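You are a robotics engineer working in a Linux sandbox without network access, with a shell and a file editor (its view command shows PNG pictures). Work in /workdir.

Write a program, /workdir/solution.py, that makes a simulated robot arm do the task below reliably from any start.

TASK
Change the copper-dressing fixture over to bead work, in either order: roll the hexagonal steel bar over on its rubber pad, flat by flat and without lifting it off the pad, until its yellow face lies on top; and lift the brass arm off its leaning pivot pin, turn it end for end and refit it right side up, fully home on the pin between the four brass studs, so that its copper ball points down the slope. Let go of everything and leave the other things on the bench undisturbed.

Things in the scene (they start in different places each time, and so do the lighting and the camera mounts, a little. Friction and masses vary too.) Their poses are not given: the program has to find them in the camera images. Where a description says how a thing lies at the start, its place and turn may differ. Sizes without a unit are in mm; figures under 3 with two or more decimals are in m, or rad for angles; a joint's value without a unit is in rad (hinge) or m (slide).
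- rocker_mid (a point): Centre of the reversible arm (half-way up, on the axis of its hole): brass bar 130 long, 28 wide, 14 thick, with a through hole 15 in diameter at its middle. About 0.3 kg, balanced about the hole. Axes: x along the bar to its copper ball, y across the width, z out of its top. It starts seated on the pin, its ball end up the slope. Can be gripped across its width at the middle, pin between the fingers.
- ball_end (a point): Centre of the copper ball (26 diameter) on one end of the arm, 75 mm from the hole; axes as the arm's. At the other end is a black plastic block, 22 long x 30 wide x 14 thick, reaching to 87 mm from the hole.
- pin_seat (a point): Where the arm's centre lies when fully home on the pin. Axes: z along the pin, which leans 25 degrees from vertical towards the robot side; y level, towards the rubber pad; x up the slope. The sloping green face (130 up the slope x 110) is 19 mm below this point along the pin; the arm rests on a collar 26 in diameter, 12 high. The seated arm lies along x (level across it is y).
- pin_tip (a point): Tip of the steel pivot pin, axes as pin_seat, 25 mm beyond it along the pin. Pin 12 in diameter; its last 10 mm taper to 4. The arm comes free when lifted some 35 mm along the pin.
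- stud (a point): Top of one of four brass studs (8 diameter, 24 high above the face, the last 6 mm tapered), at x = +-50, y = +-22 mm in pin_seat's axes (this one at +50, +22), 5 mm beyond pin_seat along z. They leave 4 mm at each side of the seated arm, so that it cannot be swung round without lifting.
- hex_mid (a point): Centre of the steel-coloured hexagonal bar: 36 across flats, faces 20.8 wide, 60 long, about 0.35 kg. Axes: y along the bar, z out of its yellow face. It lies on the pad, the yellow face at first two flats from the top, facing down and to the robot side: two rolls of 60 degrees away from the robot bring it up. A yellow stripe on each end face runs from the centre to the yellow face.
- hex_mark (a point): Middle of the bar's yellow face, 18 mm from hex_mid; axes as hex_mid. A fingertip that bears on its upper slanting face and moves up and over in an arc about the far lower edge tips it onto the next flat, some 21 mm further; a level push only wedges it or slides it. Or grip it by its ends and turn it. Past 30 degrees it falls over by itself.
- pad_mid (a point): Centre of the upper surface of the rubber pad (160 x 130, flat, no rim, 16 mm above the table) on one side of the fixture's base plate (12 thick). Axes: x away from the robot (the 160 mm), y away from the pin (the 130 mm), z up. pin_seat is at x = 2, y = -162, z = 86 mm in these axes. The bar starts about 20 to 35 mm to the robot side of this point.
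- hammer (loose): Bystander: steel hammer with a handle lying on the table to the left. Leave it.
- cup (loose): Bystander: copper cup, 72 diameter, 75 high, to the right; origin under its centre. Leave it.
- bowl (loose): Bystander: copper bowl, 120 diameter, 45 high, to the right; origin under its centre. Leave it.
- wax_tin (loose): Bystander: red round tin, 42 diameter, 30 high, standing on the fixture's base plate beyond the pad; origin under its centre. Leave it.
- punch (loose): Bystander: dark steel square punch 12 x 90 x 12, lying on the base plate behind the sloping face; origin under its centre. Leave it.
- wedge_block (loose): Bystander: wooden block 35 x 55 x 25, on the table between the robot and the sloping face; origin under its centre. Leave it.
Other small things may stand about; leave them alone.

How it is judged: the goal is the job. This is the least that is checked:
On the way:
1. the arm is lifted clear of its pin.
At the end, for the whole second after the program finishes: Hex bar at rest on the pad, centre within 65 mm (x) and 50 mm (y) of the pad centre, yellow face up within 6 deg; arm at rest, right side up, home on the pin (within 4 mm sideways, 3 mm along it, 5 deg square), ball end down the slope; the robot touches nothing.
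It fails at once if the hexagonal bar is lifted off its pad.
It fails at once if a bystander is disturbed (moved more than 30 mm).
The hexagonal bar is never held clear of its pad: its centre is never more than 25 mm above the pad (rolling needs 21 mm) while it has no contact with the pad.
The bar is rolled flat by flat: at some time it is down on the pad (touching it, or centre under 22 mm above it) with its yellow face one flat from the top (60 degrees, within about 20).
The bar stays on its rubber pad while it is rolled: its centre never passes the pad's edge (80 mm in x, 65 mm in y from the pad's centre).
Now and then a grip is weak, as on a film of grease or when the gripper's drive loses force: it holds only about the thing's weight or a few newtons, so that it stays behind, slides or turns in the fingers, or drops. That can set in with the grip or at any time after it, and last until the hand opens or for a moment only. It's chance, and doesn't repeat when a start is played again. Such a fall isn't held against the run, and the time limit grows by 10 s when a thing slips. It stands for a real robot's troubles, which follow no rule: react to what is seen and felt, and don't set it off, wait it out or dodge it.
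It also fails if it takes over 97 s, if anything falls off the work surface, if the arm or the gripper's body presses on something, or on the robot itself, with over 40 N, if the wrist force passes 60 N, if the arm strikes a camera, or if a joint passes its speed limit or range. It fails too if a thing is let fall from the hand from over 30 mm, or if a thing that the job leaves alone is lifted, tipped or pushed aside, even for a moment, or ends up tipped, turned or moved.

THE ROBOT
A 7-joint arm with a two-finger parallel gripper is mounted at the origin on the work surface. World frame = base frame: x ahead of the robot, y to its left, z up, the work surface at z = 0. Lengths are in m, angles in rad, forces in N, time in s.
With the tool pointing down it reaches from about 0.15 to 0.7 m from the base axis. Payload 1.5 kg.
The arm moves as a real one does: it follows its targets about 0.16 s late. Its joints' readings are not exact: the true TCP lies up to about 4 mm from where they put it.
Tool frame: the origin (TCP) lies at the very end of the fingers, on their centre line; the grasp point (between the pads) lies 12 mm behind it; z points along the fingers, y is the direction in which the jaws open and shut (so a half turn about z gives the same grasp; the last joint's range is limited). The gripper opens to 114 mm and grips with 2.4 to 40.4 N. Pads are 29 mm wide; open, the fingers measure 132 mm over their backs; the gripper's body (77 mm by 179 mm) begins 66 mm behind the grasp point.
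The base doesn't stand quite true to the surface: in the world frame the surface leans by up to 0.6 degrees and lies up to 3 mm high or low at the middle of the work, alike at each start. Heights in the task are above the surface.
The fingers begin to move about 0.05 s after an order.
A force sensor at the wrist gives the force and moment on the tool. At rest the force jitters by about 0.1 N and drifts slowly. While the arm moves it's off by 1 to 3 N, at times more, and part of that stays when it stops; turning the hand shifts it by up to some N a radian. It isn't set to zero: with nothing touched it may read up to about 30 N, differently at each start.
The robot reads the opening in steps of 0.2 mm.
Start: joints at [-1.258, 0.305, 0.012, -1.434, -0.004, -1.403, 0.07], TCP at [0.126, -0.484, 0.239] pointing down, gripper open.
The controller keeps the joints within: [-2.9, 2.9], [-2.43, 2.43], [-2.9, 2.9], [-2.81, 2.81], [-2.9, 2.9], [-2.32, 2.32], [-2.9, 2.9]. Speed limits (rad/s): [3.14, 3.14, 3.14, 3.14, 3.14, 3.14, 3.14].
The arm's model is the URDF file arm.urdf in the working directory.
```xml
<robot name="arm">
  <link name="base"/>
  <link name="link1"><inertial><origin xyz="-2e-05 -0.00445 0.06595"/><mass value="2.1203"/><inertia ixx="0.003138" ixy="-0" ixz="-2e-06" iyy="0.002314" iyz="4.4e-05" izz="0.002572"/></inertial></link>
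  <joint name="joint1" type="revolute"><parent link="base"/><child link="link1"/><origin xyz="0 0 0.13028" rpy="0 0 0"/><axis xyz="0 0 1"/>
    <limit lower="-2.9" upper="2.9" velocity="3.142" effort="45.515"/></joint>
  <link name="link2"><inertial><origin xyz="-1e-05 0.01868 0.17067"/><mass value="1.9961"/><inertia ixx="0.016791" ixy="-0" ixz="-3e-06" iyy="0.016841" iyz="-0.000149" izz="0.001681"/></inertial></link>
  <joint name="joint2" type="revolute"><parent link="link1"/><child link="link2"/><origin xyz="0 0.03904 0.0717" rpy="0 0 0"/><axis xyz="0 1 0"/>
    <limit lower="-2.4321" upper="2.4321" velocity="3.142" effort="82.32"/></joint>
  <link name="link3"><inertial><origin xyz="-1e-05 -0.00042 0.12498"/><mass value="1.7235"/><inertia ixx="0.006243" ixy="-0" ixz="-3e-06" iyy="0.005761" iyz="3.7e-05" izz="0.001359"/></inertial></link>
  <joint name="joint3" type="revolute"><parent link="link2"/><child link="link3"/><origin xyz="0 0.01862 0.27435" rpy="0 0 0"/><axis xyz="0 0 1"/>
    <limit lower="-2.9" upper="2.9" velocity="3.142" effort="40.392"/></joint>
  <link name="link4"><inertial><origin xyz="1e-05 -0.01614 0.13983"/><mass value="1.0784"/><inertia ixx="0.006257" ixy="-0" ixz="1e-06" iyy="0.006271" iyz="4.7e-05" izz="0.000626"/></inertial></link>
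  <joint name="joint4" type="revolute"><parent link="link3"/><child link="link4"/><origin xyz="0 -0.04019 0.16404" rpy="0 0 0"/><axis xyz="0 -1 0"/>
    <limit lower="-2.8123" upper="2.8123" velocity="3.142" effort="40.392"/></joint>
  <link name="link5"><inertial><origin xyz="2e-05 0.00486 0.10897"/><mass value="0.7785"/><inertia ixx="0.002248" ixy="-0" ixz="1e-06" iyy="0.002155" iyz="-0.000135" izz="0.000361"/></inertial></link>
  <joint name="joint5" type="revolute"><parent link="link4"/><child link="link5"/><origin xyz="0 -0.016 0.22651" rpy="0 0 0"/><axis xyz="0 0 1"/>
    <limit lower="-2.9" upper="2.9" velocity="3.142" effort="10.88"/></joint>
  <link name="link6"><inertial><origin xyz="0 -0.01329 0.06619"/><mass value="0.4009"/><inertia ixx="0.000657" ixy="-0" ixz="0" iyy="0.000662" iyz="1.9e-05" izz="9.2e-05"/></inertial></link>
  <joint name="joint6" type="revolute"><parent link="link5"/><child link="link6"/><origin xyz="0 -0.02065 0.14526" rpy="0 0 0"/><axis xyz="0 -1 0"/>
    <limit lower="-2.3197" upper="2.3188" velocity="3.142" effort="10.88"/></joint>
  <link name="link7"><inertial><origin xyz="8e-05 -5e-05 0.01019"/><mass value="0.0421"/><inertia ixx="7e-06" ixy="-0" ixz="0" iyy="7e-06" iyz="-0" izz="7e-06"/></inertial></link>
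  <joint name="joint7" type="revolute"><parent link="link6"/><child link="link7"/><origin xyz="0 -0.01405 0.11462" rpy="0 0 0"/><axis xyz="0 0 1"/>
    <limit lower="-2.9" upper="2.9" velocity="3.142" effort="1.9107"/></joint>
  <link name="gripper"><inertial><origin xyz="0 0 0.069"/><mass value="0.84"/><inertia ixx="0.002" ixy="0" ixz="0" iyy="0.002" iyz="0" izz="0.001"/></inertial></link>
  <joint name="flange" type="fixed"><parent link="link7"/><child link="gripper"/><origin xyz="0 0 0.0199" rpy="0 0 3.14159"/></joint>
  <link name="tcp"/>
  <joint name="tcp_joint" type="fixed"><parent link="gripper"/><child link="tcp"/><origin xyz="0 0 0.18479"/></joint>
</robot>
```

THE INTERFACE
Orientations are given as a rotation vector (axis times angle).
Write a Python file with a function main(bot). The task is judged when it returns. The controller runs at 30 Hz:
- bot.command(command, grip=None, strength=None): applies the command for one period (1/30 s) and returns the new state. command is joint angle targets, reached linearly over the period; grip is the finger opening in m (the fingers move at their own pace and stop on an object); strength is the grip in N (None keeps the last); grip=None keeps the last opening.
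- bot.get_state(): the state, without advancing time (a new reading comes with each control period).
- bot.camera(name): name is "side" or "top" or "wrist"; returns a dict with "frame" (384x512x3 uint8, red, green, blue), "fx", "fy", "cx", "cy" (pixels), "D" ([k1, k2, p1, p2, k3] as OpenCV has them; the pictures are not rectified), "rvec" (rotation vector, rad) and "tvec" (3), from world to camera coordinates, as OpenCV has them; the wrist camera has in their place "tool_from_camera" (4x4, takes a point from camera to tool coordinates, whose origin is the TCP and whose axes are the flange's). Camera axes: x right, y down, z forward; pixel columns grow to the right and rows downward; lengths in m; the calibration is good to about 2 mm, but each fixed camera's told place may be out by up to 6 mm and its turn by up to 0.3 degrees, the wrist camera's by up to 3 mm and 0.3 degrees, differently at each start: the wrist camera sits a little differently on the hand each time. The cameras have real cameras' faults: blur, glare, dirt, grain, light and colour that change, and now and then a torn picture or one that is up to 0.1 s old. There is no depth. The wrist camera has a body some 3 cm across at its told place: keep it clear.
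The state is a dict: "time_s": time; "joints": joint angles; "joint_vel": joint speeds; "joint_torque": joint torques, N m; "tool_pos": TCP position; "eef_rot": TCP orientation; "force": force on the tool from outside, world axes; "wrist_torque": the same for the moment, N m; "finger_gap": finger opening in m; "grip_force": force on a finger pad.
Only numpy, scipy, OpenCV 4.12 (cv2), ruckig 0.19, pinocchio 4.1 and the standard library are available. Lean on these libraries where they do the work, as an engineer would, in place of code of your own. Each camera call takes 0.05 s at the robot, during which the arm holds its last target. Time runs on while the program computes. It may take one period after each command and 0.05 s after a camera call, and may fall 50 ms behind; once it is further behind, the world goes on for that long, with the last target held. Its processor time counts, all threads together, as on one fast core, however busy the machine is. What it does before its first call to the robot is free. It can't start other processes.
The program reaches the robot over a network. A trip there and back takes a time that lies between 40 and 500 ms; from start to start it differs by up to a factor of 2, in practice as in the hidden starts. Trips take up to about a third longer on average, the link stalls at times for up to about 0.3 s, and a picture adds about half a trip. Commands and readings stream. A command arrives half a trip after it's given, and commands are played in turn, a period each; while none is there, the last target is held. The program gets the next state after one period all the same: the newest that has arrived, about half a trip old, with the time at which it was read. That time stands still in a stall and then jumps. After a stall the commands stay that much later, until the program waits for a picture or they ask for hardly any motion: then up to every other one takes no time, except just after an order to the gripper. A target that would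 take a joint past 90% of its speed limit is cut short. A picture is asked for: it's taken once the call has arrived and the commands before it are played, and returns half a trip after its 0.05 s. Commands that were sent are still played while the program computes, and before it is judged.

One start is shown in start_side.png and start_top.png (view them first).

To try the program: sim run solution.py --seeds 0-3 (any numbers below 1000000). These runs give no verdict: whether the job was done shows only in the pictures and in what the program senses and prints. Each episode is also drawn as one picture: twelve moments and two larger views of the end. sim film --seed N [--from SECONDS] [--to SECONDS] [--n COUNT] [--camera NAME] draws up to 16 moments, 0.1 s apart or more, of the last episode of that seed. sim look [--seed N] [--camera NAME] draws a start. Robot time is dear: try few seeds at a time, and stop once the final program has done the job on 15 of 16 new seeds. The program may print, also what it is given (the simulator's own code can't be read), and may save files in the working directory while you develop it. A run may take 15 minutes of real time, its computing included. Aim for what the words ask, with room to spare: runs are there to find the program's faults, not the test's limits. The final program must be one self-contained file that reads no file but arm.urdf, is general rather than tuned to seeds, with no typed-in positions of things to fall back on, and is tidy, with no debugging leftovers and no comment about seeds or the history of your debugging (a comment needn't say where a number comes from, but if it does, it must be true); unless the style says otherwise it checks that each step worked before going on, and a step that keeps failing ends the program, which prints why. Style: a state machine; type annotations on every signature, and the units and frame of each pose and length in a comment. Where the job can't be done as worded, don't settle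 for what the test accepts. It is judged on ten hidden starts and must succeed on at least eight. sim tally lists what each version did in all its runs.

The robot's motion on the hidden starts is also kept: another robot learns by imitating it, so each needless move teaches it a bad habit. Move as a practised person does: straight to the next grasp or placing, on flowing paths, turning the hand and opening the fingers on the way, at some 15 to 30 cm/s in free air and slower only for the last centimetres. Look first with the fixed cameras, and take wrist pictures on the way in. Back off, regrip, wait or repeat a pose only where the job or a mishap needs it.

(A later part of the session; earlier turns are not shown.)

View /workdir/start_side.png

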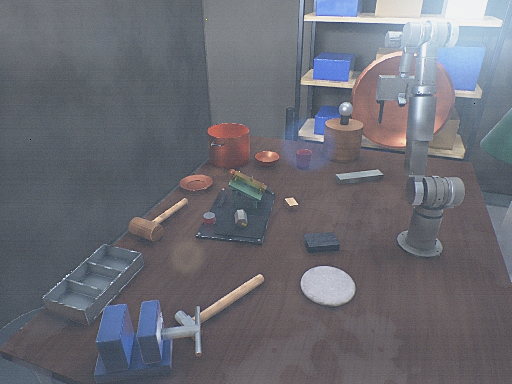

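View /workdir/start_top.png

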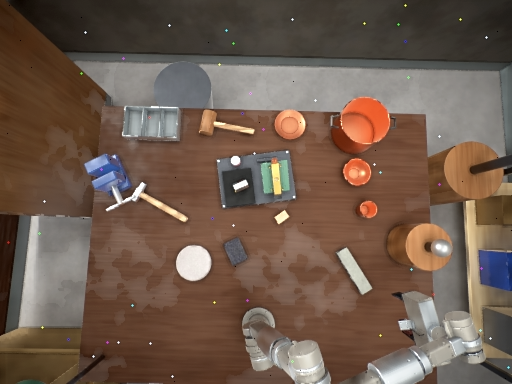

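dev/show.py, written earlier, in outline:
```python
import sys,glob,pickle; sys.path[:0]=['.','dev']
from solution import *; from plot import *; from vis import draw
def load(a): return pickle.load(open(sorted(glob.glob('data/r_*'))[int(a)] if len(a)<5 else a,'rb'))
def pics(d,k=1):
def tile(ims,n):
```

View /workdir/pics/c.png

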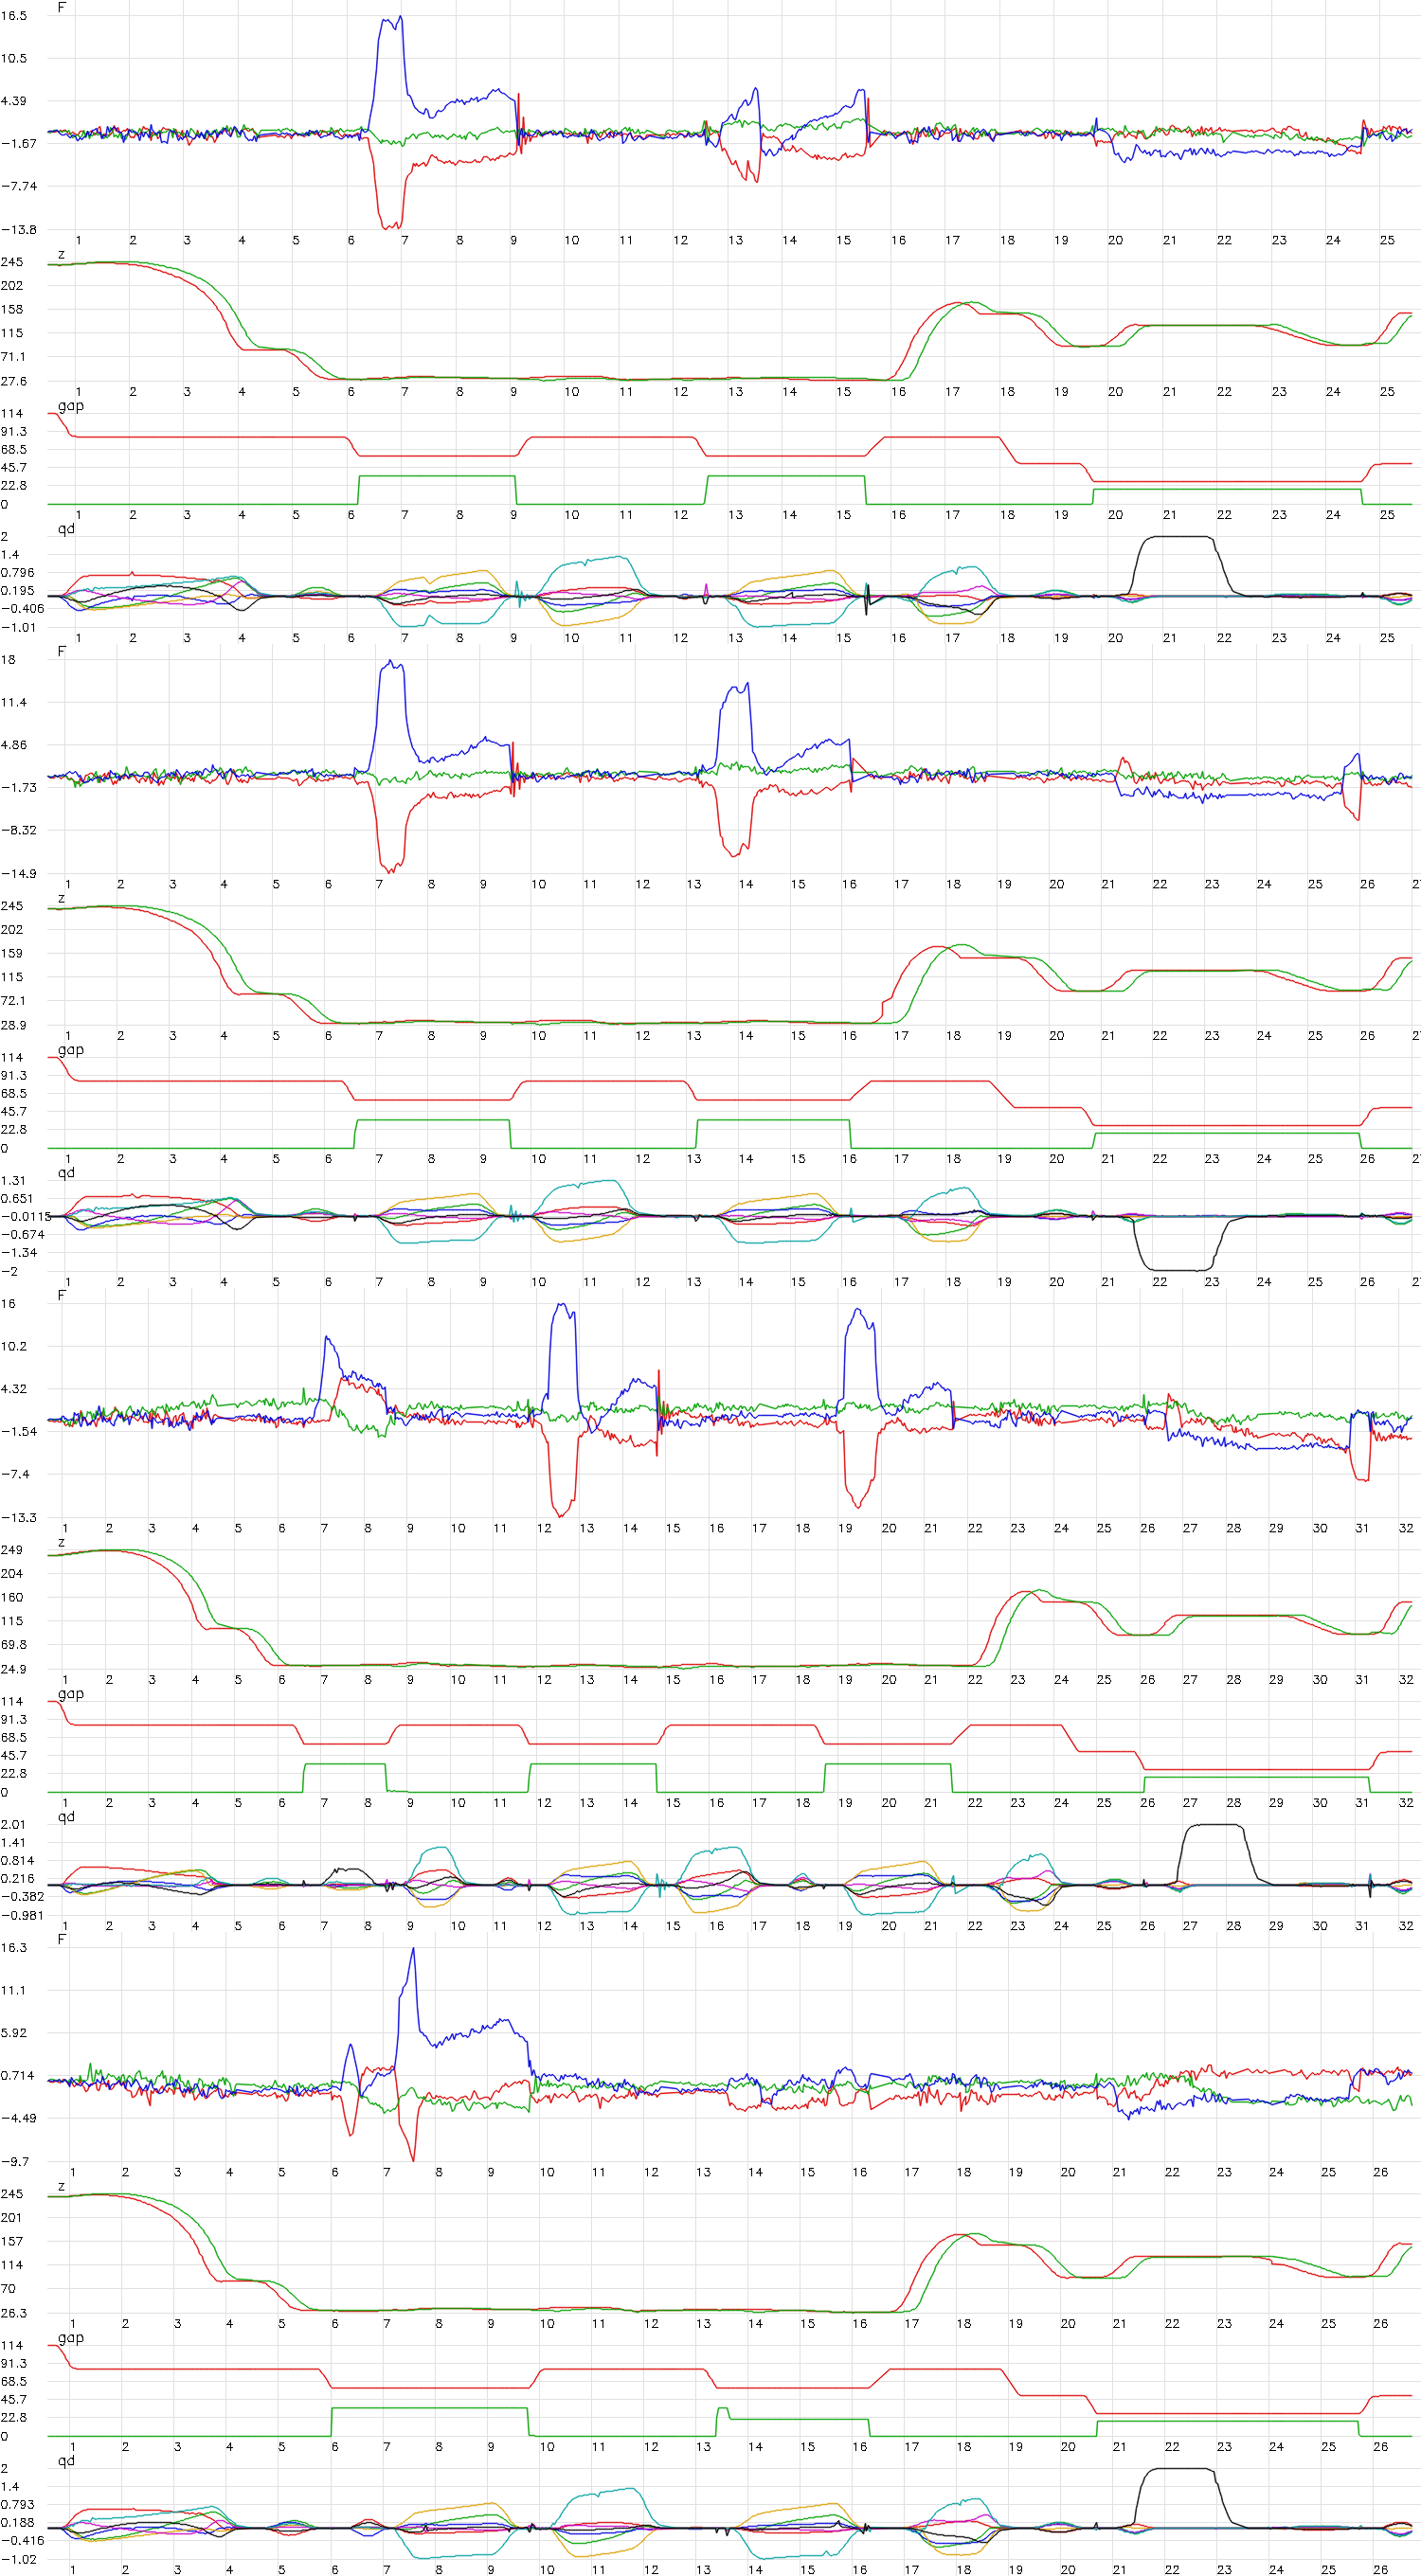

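```bash
cd /workdir; cat > dev/zoom.py <<'E'
from show import *
np.set_printoptions(suppress=True,linewidth=200,precision=1)
L=load(sys.argv[1])['log']; t0,t1=map(float,sys.argv[2:4]); I=[i for i,l in enumerate(L) if t0<l[2]['time_s']<t1]; s0=L[I[0]][2]; P0=K.forward(L[I[0]][0])[:3,3]
for i in I[::3]:
    s=L[i][2]; T=K.forward(s['joints']); C=K.forward(L[i-9][0]); a=lambda T:np.degrees(np.arctan2(-T[0,2],-T[2,2]))
    print('%.2f'%s['time_s'],(C[:3,3]-P0)*1e3,'%.1f'%a(C),(T[:3,3]-P0)*1e3,'%.1f'%a(T),'F',s['force']-s0['force'],'dq',(s['joints']-L[i-9][0])*1e3,'%.2f'%s['joints'][5])
E
python dev/zoom.py -3 6.4 10; echo; python dev/zoom.py -4 12.4 15.8
```

```text
6.42 [ 0.  0. -0.] -39.8 [0.1 0.  0.3] -39.9 F [0. 0. 0.] dq [ 0.2 -0.5 -0.2  0.  -0.2 -0.2  0.1] 0.07
6.51 [0. 0. 0.] -39.8 [0.1 0.1 0.2] -39.9 F [-0.3  0.1  0.2] dq [ 0.1 -0.4 -0.1  0.  -0.  -0.   0. ] 0.07
6.60 [0. 0. 0.] -39.8 [0.1 0.4 0.2] -39.9 F [-0.5 -0.4  1.3] dq [ 0.2 -0.4  0.3  0.  -0.1  0.3 -0.2] 0.07
6.71 [0. 0. 0.] -39.8 [0.1 0.4 0.2] -39.9 F [-1.   0.6  0.6] dq [ 0.4 -0.3  0.2  0.2 -0.1  0.1 -0.6] 0.07
6.82 [0. 0. 0.] -39.8 [0.1 0.4 0.2] -39.9 F [-0.8  0.5  0.6] dq [ 0.4 -0.3  0.1  0.2 -0.1  0.  -0.6] 0.07
6.92 [0. 0. 0.] -39.8 [0.1 0.4 0.2] -39.9 F [-2.7  0.   3.4] dq [ 0.8 -0.1 -0.1  0.1  0.1  0.3 -0.5] 0.07
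7.01 [ 0.3  0.2 -0.6] -39.8 [0.2 0.5 0.2] -39.8 F [-6.7 -0.4  7.7] dq [ 1.4 -1.4 -1.  -0.   0.4 -1.  -1.2] 0.07
7.09 [1.7 1.  0.6] -39.6 [0.3 0.5 0.1] -39.6 F [-13.2  -1.1  15.7] dq [ 5.3  1.  -5.  -3.4  0.2  2.   0.7] 0.06
7.21 [2.1 1.  0.8] -38.5 [0.6 0.5 0.2] -38.5 F [-14.3  -0.5  17.1] dq [ 5.8  1.3 -5.6 -3.2  0.1  1.6  0.7] 0.03
7.31 [2.8 1.  1.2] -36.5 [1.3 0.4 0.5] -36.7 F [-14.2  -0.7  17.3] dq [ 9.3  2.5 -8.8 -6.2 -1.   8.5  3.9] -0.03
7.41 [3.8 1.  2. ] -33.7 [2.2 0.4 0.9] -34.1 F [-13.5  -0.8  16.5] dq [ 12.6   3.3 -11.5 -10.5  -2.6  17.2   7.3] -0.12
7.51 [4.7 0.9 2.4] -30.5 [3.3 0.3 1.4] -31.1 F [-13.3  -0.8  16.9] dq [ 14.1   2.3 -12.4 -13.7  -3.5  23.1   8.6] -0.21
7.60 [5.5 0.7 2.1] -27.1 [4.3 0.3 1.9] -28.2 F [-7.1 -0.6  8.2] dq [ 15.2  -1.7 -12.7 -20.6  -3.5  34.    9.2] -0.30
7.71 [6.6 0.6 3. ] -23.9 [5.5 0.1 2.5] -24.8 F [-5.1 -0.3  4.3] dq [ 10.3  -2.6  -8.4 -17.5  -2.   27.    6.2] -0.41
7.82 [7.8 0.6 3.8] -20.7 [6.8 0.1 2.9] -21.3 F [-4.   0.1  3. ] dq [  6.5  -2.2  -5.3 -13.4  -0.8  19.5   3.9] -0.51
7.91 [9.  0.5 4.5] -17.5 [8.  0.  3.2] -18.3 F [-3.5 -0.3  2. ] dq [  8.   -4.1  -6.4 -19.2  -0.1  27.9   3.9] -0.60
8.01 [10.2  0.3  4.8] -14.3 [ 9.2 -0.   3.4] -15.1 F [-2.7  0.2  2.3] dq [  7.5  -5.   -6.1 -19.7   0.6  27.7   3.1] -0.70
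8.11 [11.5  0.1  4.8] -11.1 [10.5 -0.1  3.6] -11.9 F [-2.4  0.1  2.8] dq [  6.9  -6.1  -6.2 -20.1   2.2  27.2   2.1] -0.79
8.21 [12.7 -0.   4.7] -7.9 [11.7 -0.1  3.6] -8.7 F [-3.2  0.2  2.1] dq [  6.7  -7.2  -6.3 -20.5   2.6  26.8   1.5] -0.88
8.31 [13.9 -0.2  4.5] -4.7 [13.  -0.2  3.6] -5.5 F [-3.1  0.6  2.2] dq [  6.4  -8.2  -6.3 -20.9   2.9  26.4   0.8] -0.97
8.40 [15.  -0.3  4.2] -1.5 [14.2 -0.2  3.6] -2.6 F [-2.8  0.3  3. ] dq [  8.1 -11.9  -8.3 -27.2   3.6  33.5  -0.7] -1.05
8.51 [16.2 -0.4  3.9] 1.6 [15.5 -0.2  3.5] 0.7 F [-3.2 -0.1  3.1] dq [  5.9 -10.   -6.6 -21.7   3.5  25.8  -1. ] -1.15
8.61 [17.3 -0.5  3.5] 4.7 [16.7 -0.2  3.3] 3.8 F [-3.  -0.1  3.2] dq [  5.6 -10.9  -6.8 -22.1   3.8  25.5  -1.2] -1.24
8.72 [18.3 -0.6  3. ] 7.7 [18.  -0.2  3. ] 7.1 F [-3.   0.1  3.2] dq [  3.7  -8.3  -5.  -16.    3.5  18.   -0.8] -1.33
8.82 [19.4 -0.7  2.6] 10.7 [19.2 -0.2  2.7] 10.1 F [-2.8 -0.2  4.1] dq [  3.5  -8.9  -5.1 -16.3   3.8  17.9  -0.8] -1.42
8.91 [20.4 -0.8  2. ] 13.6 [20.2 -0.2  2.4] 12.8 F [-3.   0.3  4.3] dq [  4.5 -13.5  -7.4 -24.2   5.   25.7  -1.2] -1.50
9.00 [21.2 -0.9  1.5] 16.3 [21.1 -0.2  2.1] 15.2 F [-3.3  0.5  5.1] dq [  5.2 -18.3  -9.7 -32.5   6.6  33.3  -1.7] -1.58
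9.12 [21.9 -1.   1.1] 18.4 [22.  -0.1  1.7] 17.7 F [-2.6  0.9  6. ] dq [  2.7 -12.2  -6.1 -20.7   5.7  20.9  -0.5] -1.66
9.21 [22.3 -0.9  0.8] 19.6 [22.5 -0.1  1.6] 18.9 F [-2.4  0.5  5.3] dq [  2.1 -12.3  -6.1 -20.6   5.9  20.4  -0. ] -1.70
9.31 [22.3 -0.3  0.8] 20.1 [22.7 -0.1  1.5] 19.6 F [-2.2  0.5  5.1] dq [  0.6  -8.1  -3.9 -12.8   4.4  13.1   1.1] -1.72
9.41 [21.9 -0.5  1. ] 20.1 [22.8 -0.1  1.5] 19.8 F [-2.2  0.5  4.6] dq [-0.4 -3.4 -1.1 -4.   3.1  6.4  1.8] -1.73
9.51 [21.8 -0.5  1. ] 20.2 [22.8 -0.1  1.5] 19.9 F [-1.6  0.4  4.7] dq [-0.5 -1.7 -0.3 -0.8  2.3  3.6  2.1] -1.73
9.61 [21.8 -0.5  1. ] 20.2 [24.4 -0.3  0.6] 19.6 F [-2.6 -0.7  1.2] dq [-0.3 -0.9 -0.2 -0.2 -0.   8.3  2.8] -1.73
9.71 [21.8 -0.5  1. ] 20.2 [24.2 -0.6 -0.8] 19.7 F [ 0.4 -0.3 -0.3] dq [-0.6  1.3  0.1  0.1 -0.6  8.6  1.8] -1.73
9.80 [21.8 -0.5  1. ] 20.2 [23.5 -0.5 -0.6] 19.9 F [ 0.   0.7 -0.3] dq [-0.6  1.3  0.2  0.1 -0.   6.3  1.2] -1.73
9.91 [21.8 -0.5  1. ] 20.2 [23.  -0.8 -0.4] 20.0 F [ 0.4 -0.  -0.6] dq [-0.6  1.3  0.1  0.1 -0.5  4.6  0.7] -1.73

12.41 [0.4 0.2 0.2] -44.6 [-0.7 -0.5 -2. ] -44.5 F [0. 0. 0.] dq [ 3.3  4.2 -3.5 -1.5  0.5  1.1  1.4] 0.18
12.52 [0. 0. 0.] -44.6 [-0.6 -0.4 -1.3] -44.5 F [-0.2  0.2 -0.3] dq [ 0.8  2.1 -0.9 -0.7  0.1  0.4  0.4] 0.18
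12.61 [0. 0. 0.] -44.6 [-0.6  1.4 -0.8] -44.6 F [ 1.7  0.7 -1.6] dq [ 2.2  1.2  0.2 -0.6 -0.2  0.7 -9.1] 0.18
12.72 [0. 0. 0.] -44.6 [-0.9  1.8 -0.8] -44.5 F [-0.1  0.3 -1.1] dq [ 3.   0.7  0.3 -0.8 -0.5 -0.3 -8.7] 0.18
12.82 [0. 0. 0.] -44.6 [-0.9  1.8 -0.8] -44.5 F [ 0.2  0.3 -1.4] dq [ 2.9  0.6  0.3 -0.7 -0.5 -0.4 -8.7] 0.18
12.91 [0. 0. 0.] -44.6 [-0.8  1.8 -0.8] -44.5 F [-2.6  1.1  1.6] dq [ 1.9  0.3  1.2 -0.8 -0.6 -0.3 -7.8] 0.18
12.99 [ 0.2  0.1 -0.7] -44.6 [-0.7  1.8 -0.8] -44.4 F [-2.9  1.4  1.9] dq [ 0.7 -2.2  2.1 -0.1 -0.8 -4.5 -7. ] 0.18
13.12 [1.7 0.9 0.5] -44.4 [-0.2  1.7 -0.6] -43.5 F [-4.4  1.5  2.2] dq [ -3.8  -4.5   5.3   4.8  -0.6 -21.8  -6.1] 0.15
13.21 [2.1 1.  0.7] -43.3 [ 0.3  1.6 -0.5] -42.6 F [-5.3  2.   3.7] dq [ -3.   -3.2   4.2   4.   -0.2 -18.5  -5. ] 0.12
13.31 [2.8 1.  1. ] -41.2 [ 1.   1.6 -0.2] -40.6 F [-6.4  1.8  4.8] dq [ -1.1  -1.7   2.4   2.3   0.  -13.4  -3.2] 0.05
13.40 [3.8 1.  1.4] -38.4 [2.2 1.4 0.2] -38.3 F [-5.3  1.4  4.3] dq [ 2.8  0.5 -1.1 -3.6 -0.2  1.9  0.5] -0.02
13.52 [4.8 0.9 1.4] -35.2 [3.7 1.3 0.6] -34.8 F [-6.9  1.6  6.6] dq [ 0.1  0.3  0.5  2.4 -0.2 -8.6 -0.7] -0.14
13.62 [5.6 0.7 0.3] -31.8 [4.8 1.3 1.3] -31.7 F [-1.3  0.7 -1.9] dq [-0.1 -2.7  0.8  1.2  0.3 -6.6  0.3] -0.24
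13.71 [6.7 0.6 0.4] -28.6 [5.8 1.2 1.7] -28.8 F [-0.5  0.8 -3. ] dq [ 1.2 -4.3 -0.  -4.5  1.3  3.2  1.2] -0.33
13.81 [7.9 0.6 0.7] -25.4 [7.  1.2 2.1] -25.6 F [-0.6  0.6 -2.5] dq [ 0.8 -4.7  0.2 -5.   2.6  3.9  1. ] -0.43
13.91 [9.1 0.5 1. ] -22.2 [8.2 1.1 2.3] -22.4 F [-0.6  1.  -2.7] dq [ 0.6 -4.9  0.3 -5.4  2.9  4.4  0.9] -0.52
14.01 [10.3  0.4  0.8] -19.0 [9.4 1.1 2.4] -19.2 F [-1.4  1.  -1.4] dq [ 0.6 -5.5  0.1 -5.5  3.1  4.2  1. ] -0.62
14.11 [11.5  0.4  0.5] -15.8 [10.7  1.1  2.5] -16.0 F [-2.3  1.4 -0.8] dq [ 0.7 -6.1 -0.1 -5.5  3.1  3.9  2.6] -0.72
14.20 [12.6  0.3  0.1] -12.6 [12.   1.1  2.6] -13.2 F [-1.7  1.  -0.7] dq [  2.6  -8.8  -1.9 -11.    3.4  11.9  10.2] -0.80
14.32 [13.8  0.3 -0.3] -9.5 [13.4  1.1  2.6] -9.5 F [-2.4  0.9  0.8] dq [-1.  -4.6  1.2  0.6  2.6 -4.2  8.6] -0.91
14.42 [15.   0.2 -0.7] -6.4 [14.6  1.1  2.5] -6.4 F [-2.7  0.8  1.4] dq [-0.9 -4.8  1.1  0.9  2.6 -4.5  8.8] -1.00
14.52 [16.1  0.1 -1.2] -3.3 [15.8  1.1  2.3] -3.3 F [-3.4  1.3  1.9] dq [-0.7 -5.   1.   1.1  2.6 -4.7  9. ] -1.09
14.62 [17.2  0.1 -1.7] -0.2 [17.   1.2  2.1] -0.3 F [-3.1  0.6  2. ] dq [-0.5 -5.1  1.   1.5  2.7 -5.   9.3] -1.19
14.71 [18.2 -0.  -2.2] 2.8 [18.   1.2  1.9] 2.5 F [-3.7  1.3  2.3] dq [ 1.1 -8.5 -0.9 -4.9  3.5  2.3  9.1] -1.27
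14.82 [19.3 -0.1 -2.5] 5.7 [19.2  1.3  1.6] 5.6 F [-3.6  0.7  2.6] dq [-0.2 -5.1  1.   2.1  2.7 -5.2  9.8] -1.37
14.91 [20.2 -0.1 -2.9] 8.6 [20.1  1.4  1.3] 8.2 F [-3.8  1.   2.6] dq [ 1.3 -9.  -1.1 -5.5  3.9  2.9  9.4] -1.45
15.01 [21.1 -0.2 -3.4] 11.2 [21.   1.4  1. ] 10.8 F [-3.8  0.8  2.8] dq [  1.7 -10.9  -2.1  -9.1   4.7   6.4   9.4] -1.53
15.11 [21.8 -0.3 -3.7] 13.3 [21.7  1.5  0.7] 12.8 F [-3.1  1.6  3.8] dq [  2.  -13.5  -3.2 -13.8   5.9  10.7   9.4] -1.60
15.21 [22.1 -0.2 -4. ] 14.6 [22.1  1.5  0.5] 14.1 F [-3.5  1.6  3.9] dq [  1.9 -14.5  -3.7 -15.6   6.3  12.    9.6] -1.65
15.32 [22.2  0.4 -4.1] 15.2 [22.3  1.6  0.5] 14.8 F [-3.3  2.   4.3] dq [  1.2 -12.4  -3.1 -11.6   5.2   8.2   9.4] -1.67
15.41 [22.1  0.3 -3.7] 15.3 [22.3  1.6  0.4] 15.0 F [-3.1  2.1  6.4] dq [ 0.9 -8.8 -1.1 -5.7  3.3  3.6  7.8] -1.68
15.51 [21.7  0.3 -3.9] 15.4 [22.4  1.6  0.4] 15.1 F [-3.   2.   6.2] dq [ 0.8 -6.6 -0.3 -0.7  2.7 -0.   7.9] -1.69
15.62 [21.7  0.3 -3.9] 15.4 [24.6  0.1 -2.3] 14.8 F [-2.1  1.2  0.3] dq [-0.8 -3.4 -0.4 -0.5  0.1  7.8 -0.7] -1.68
```

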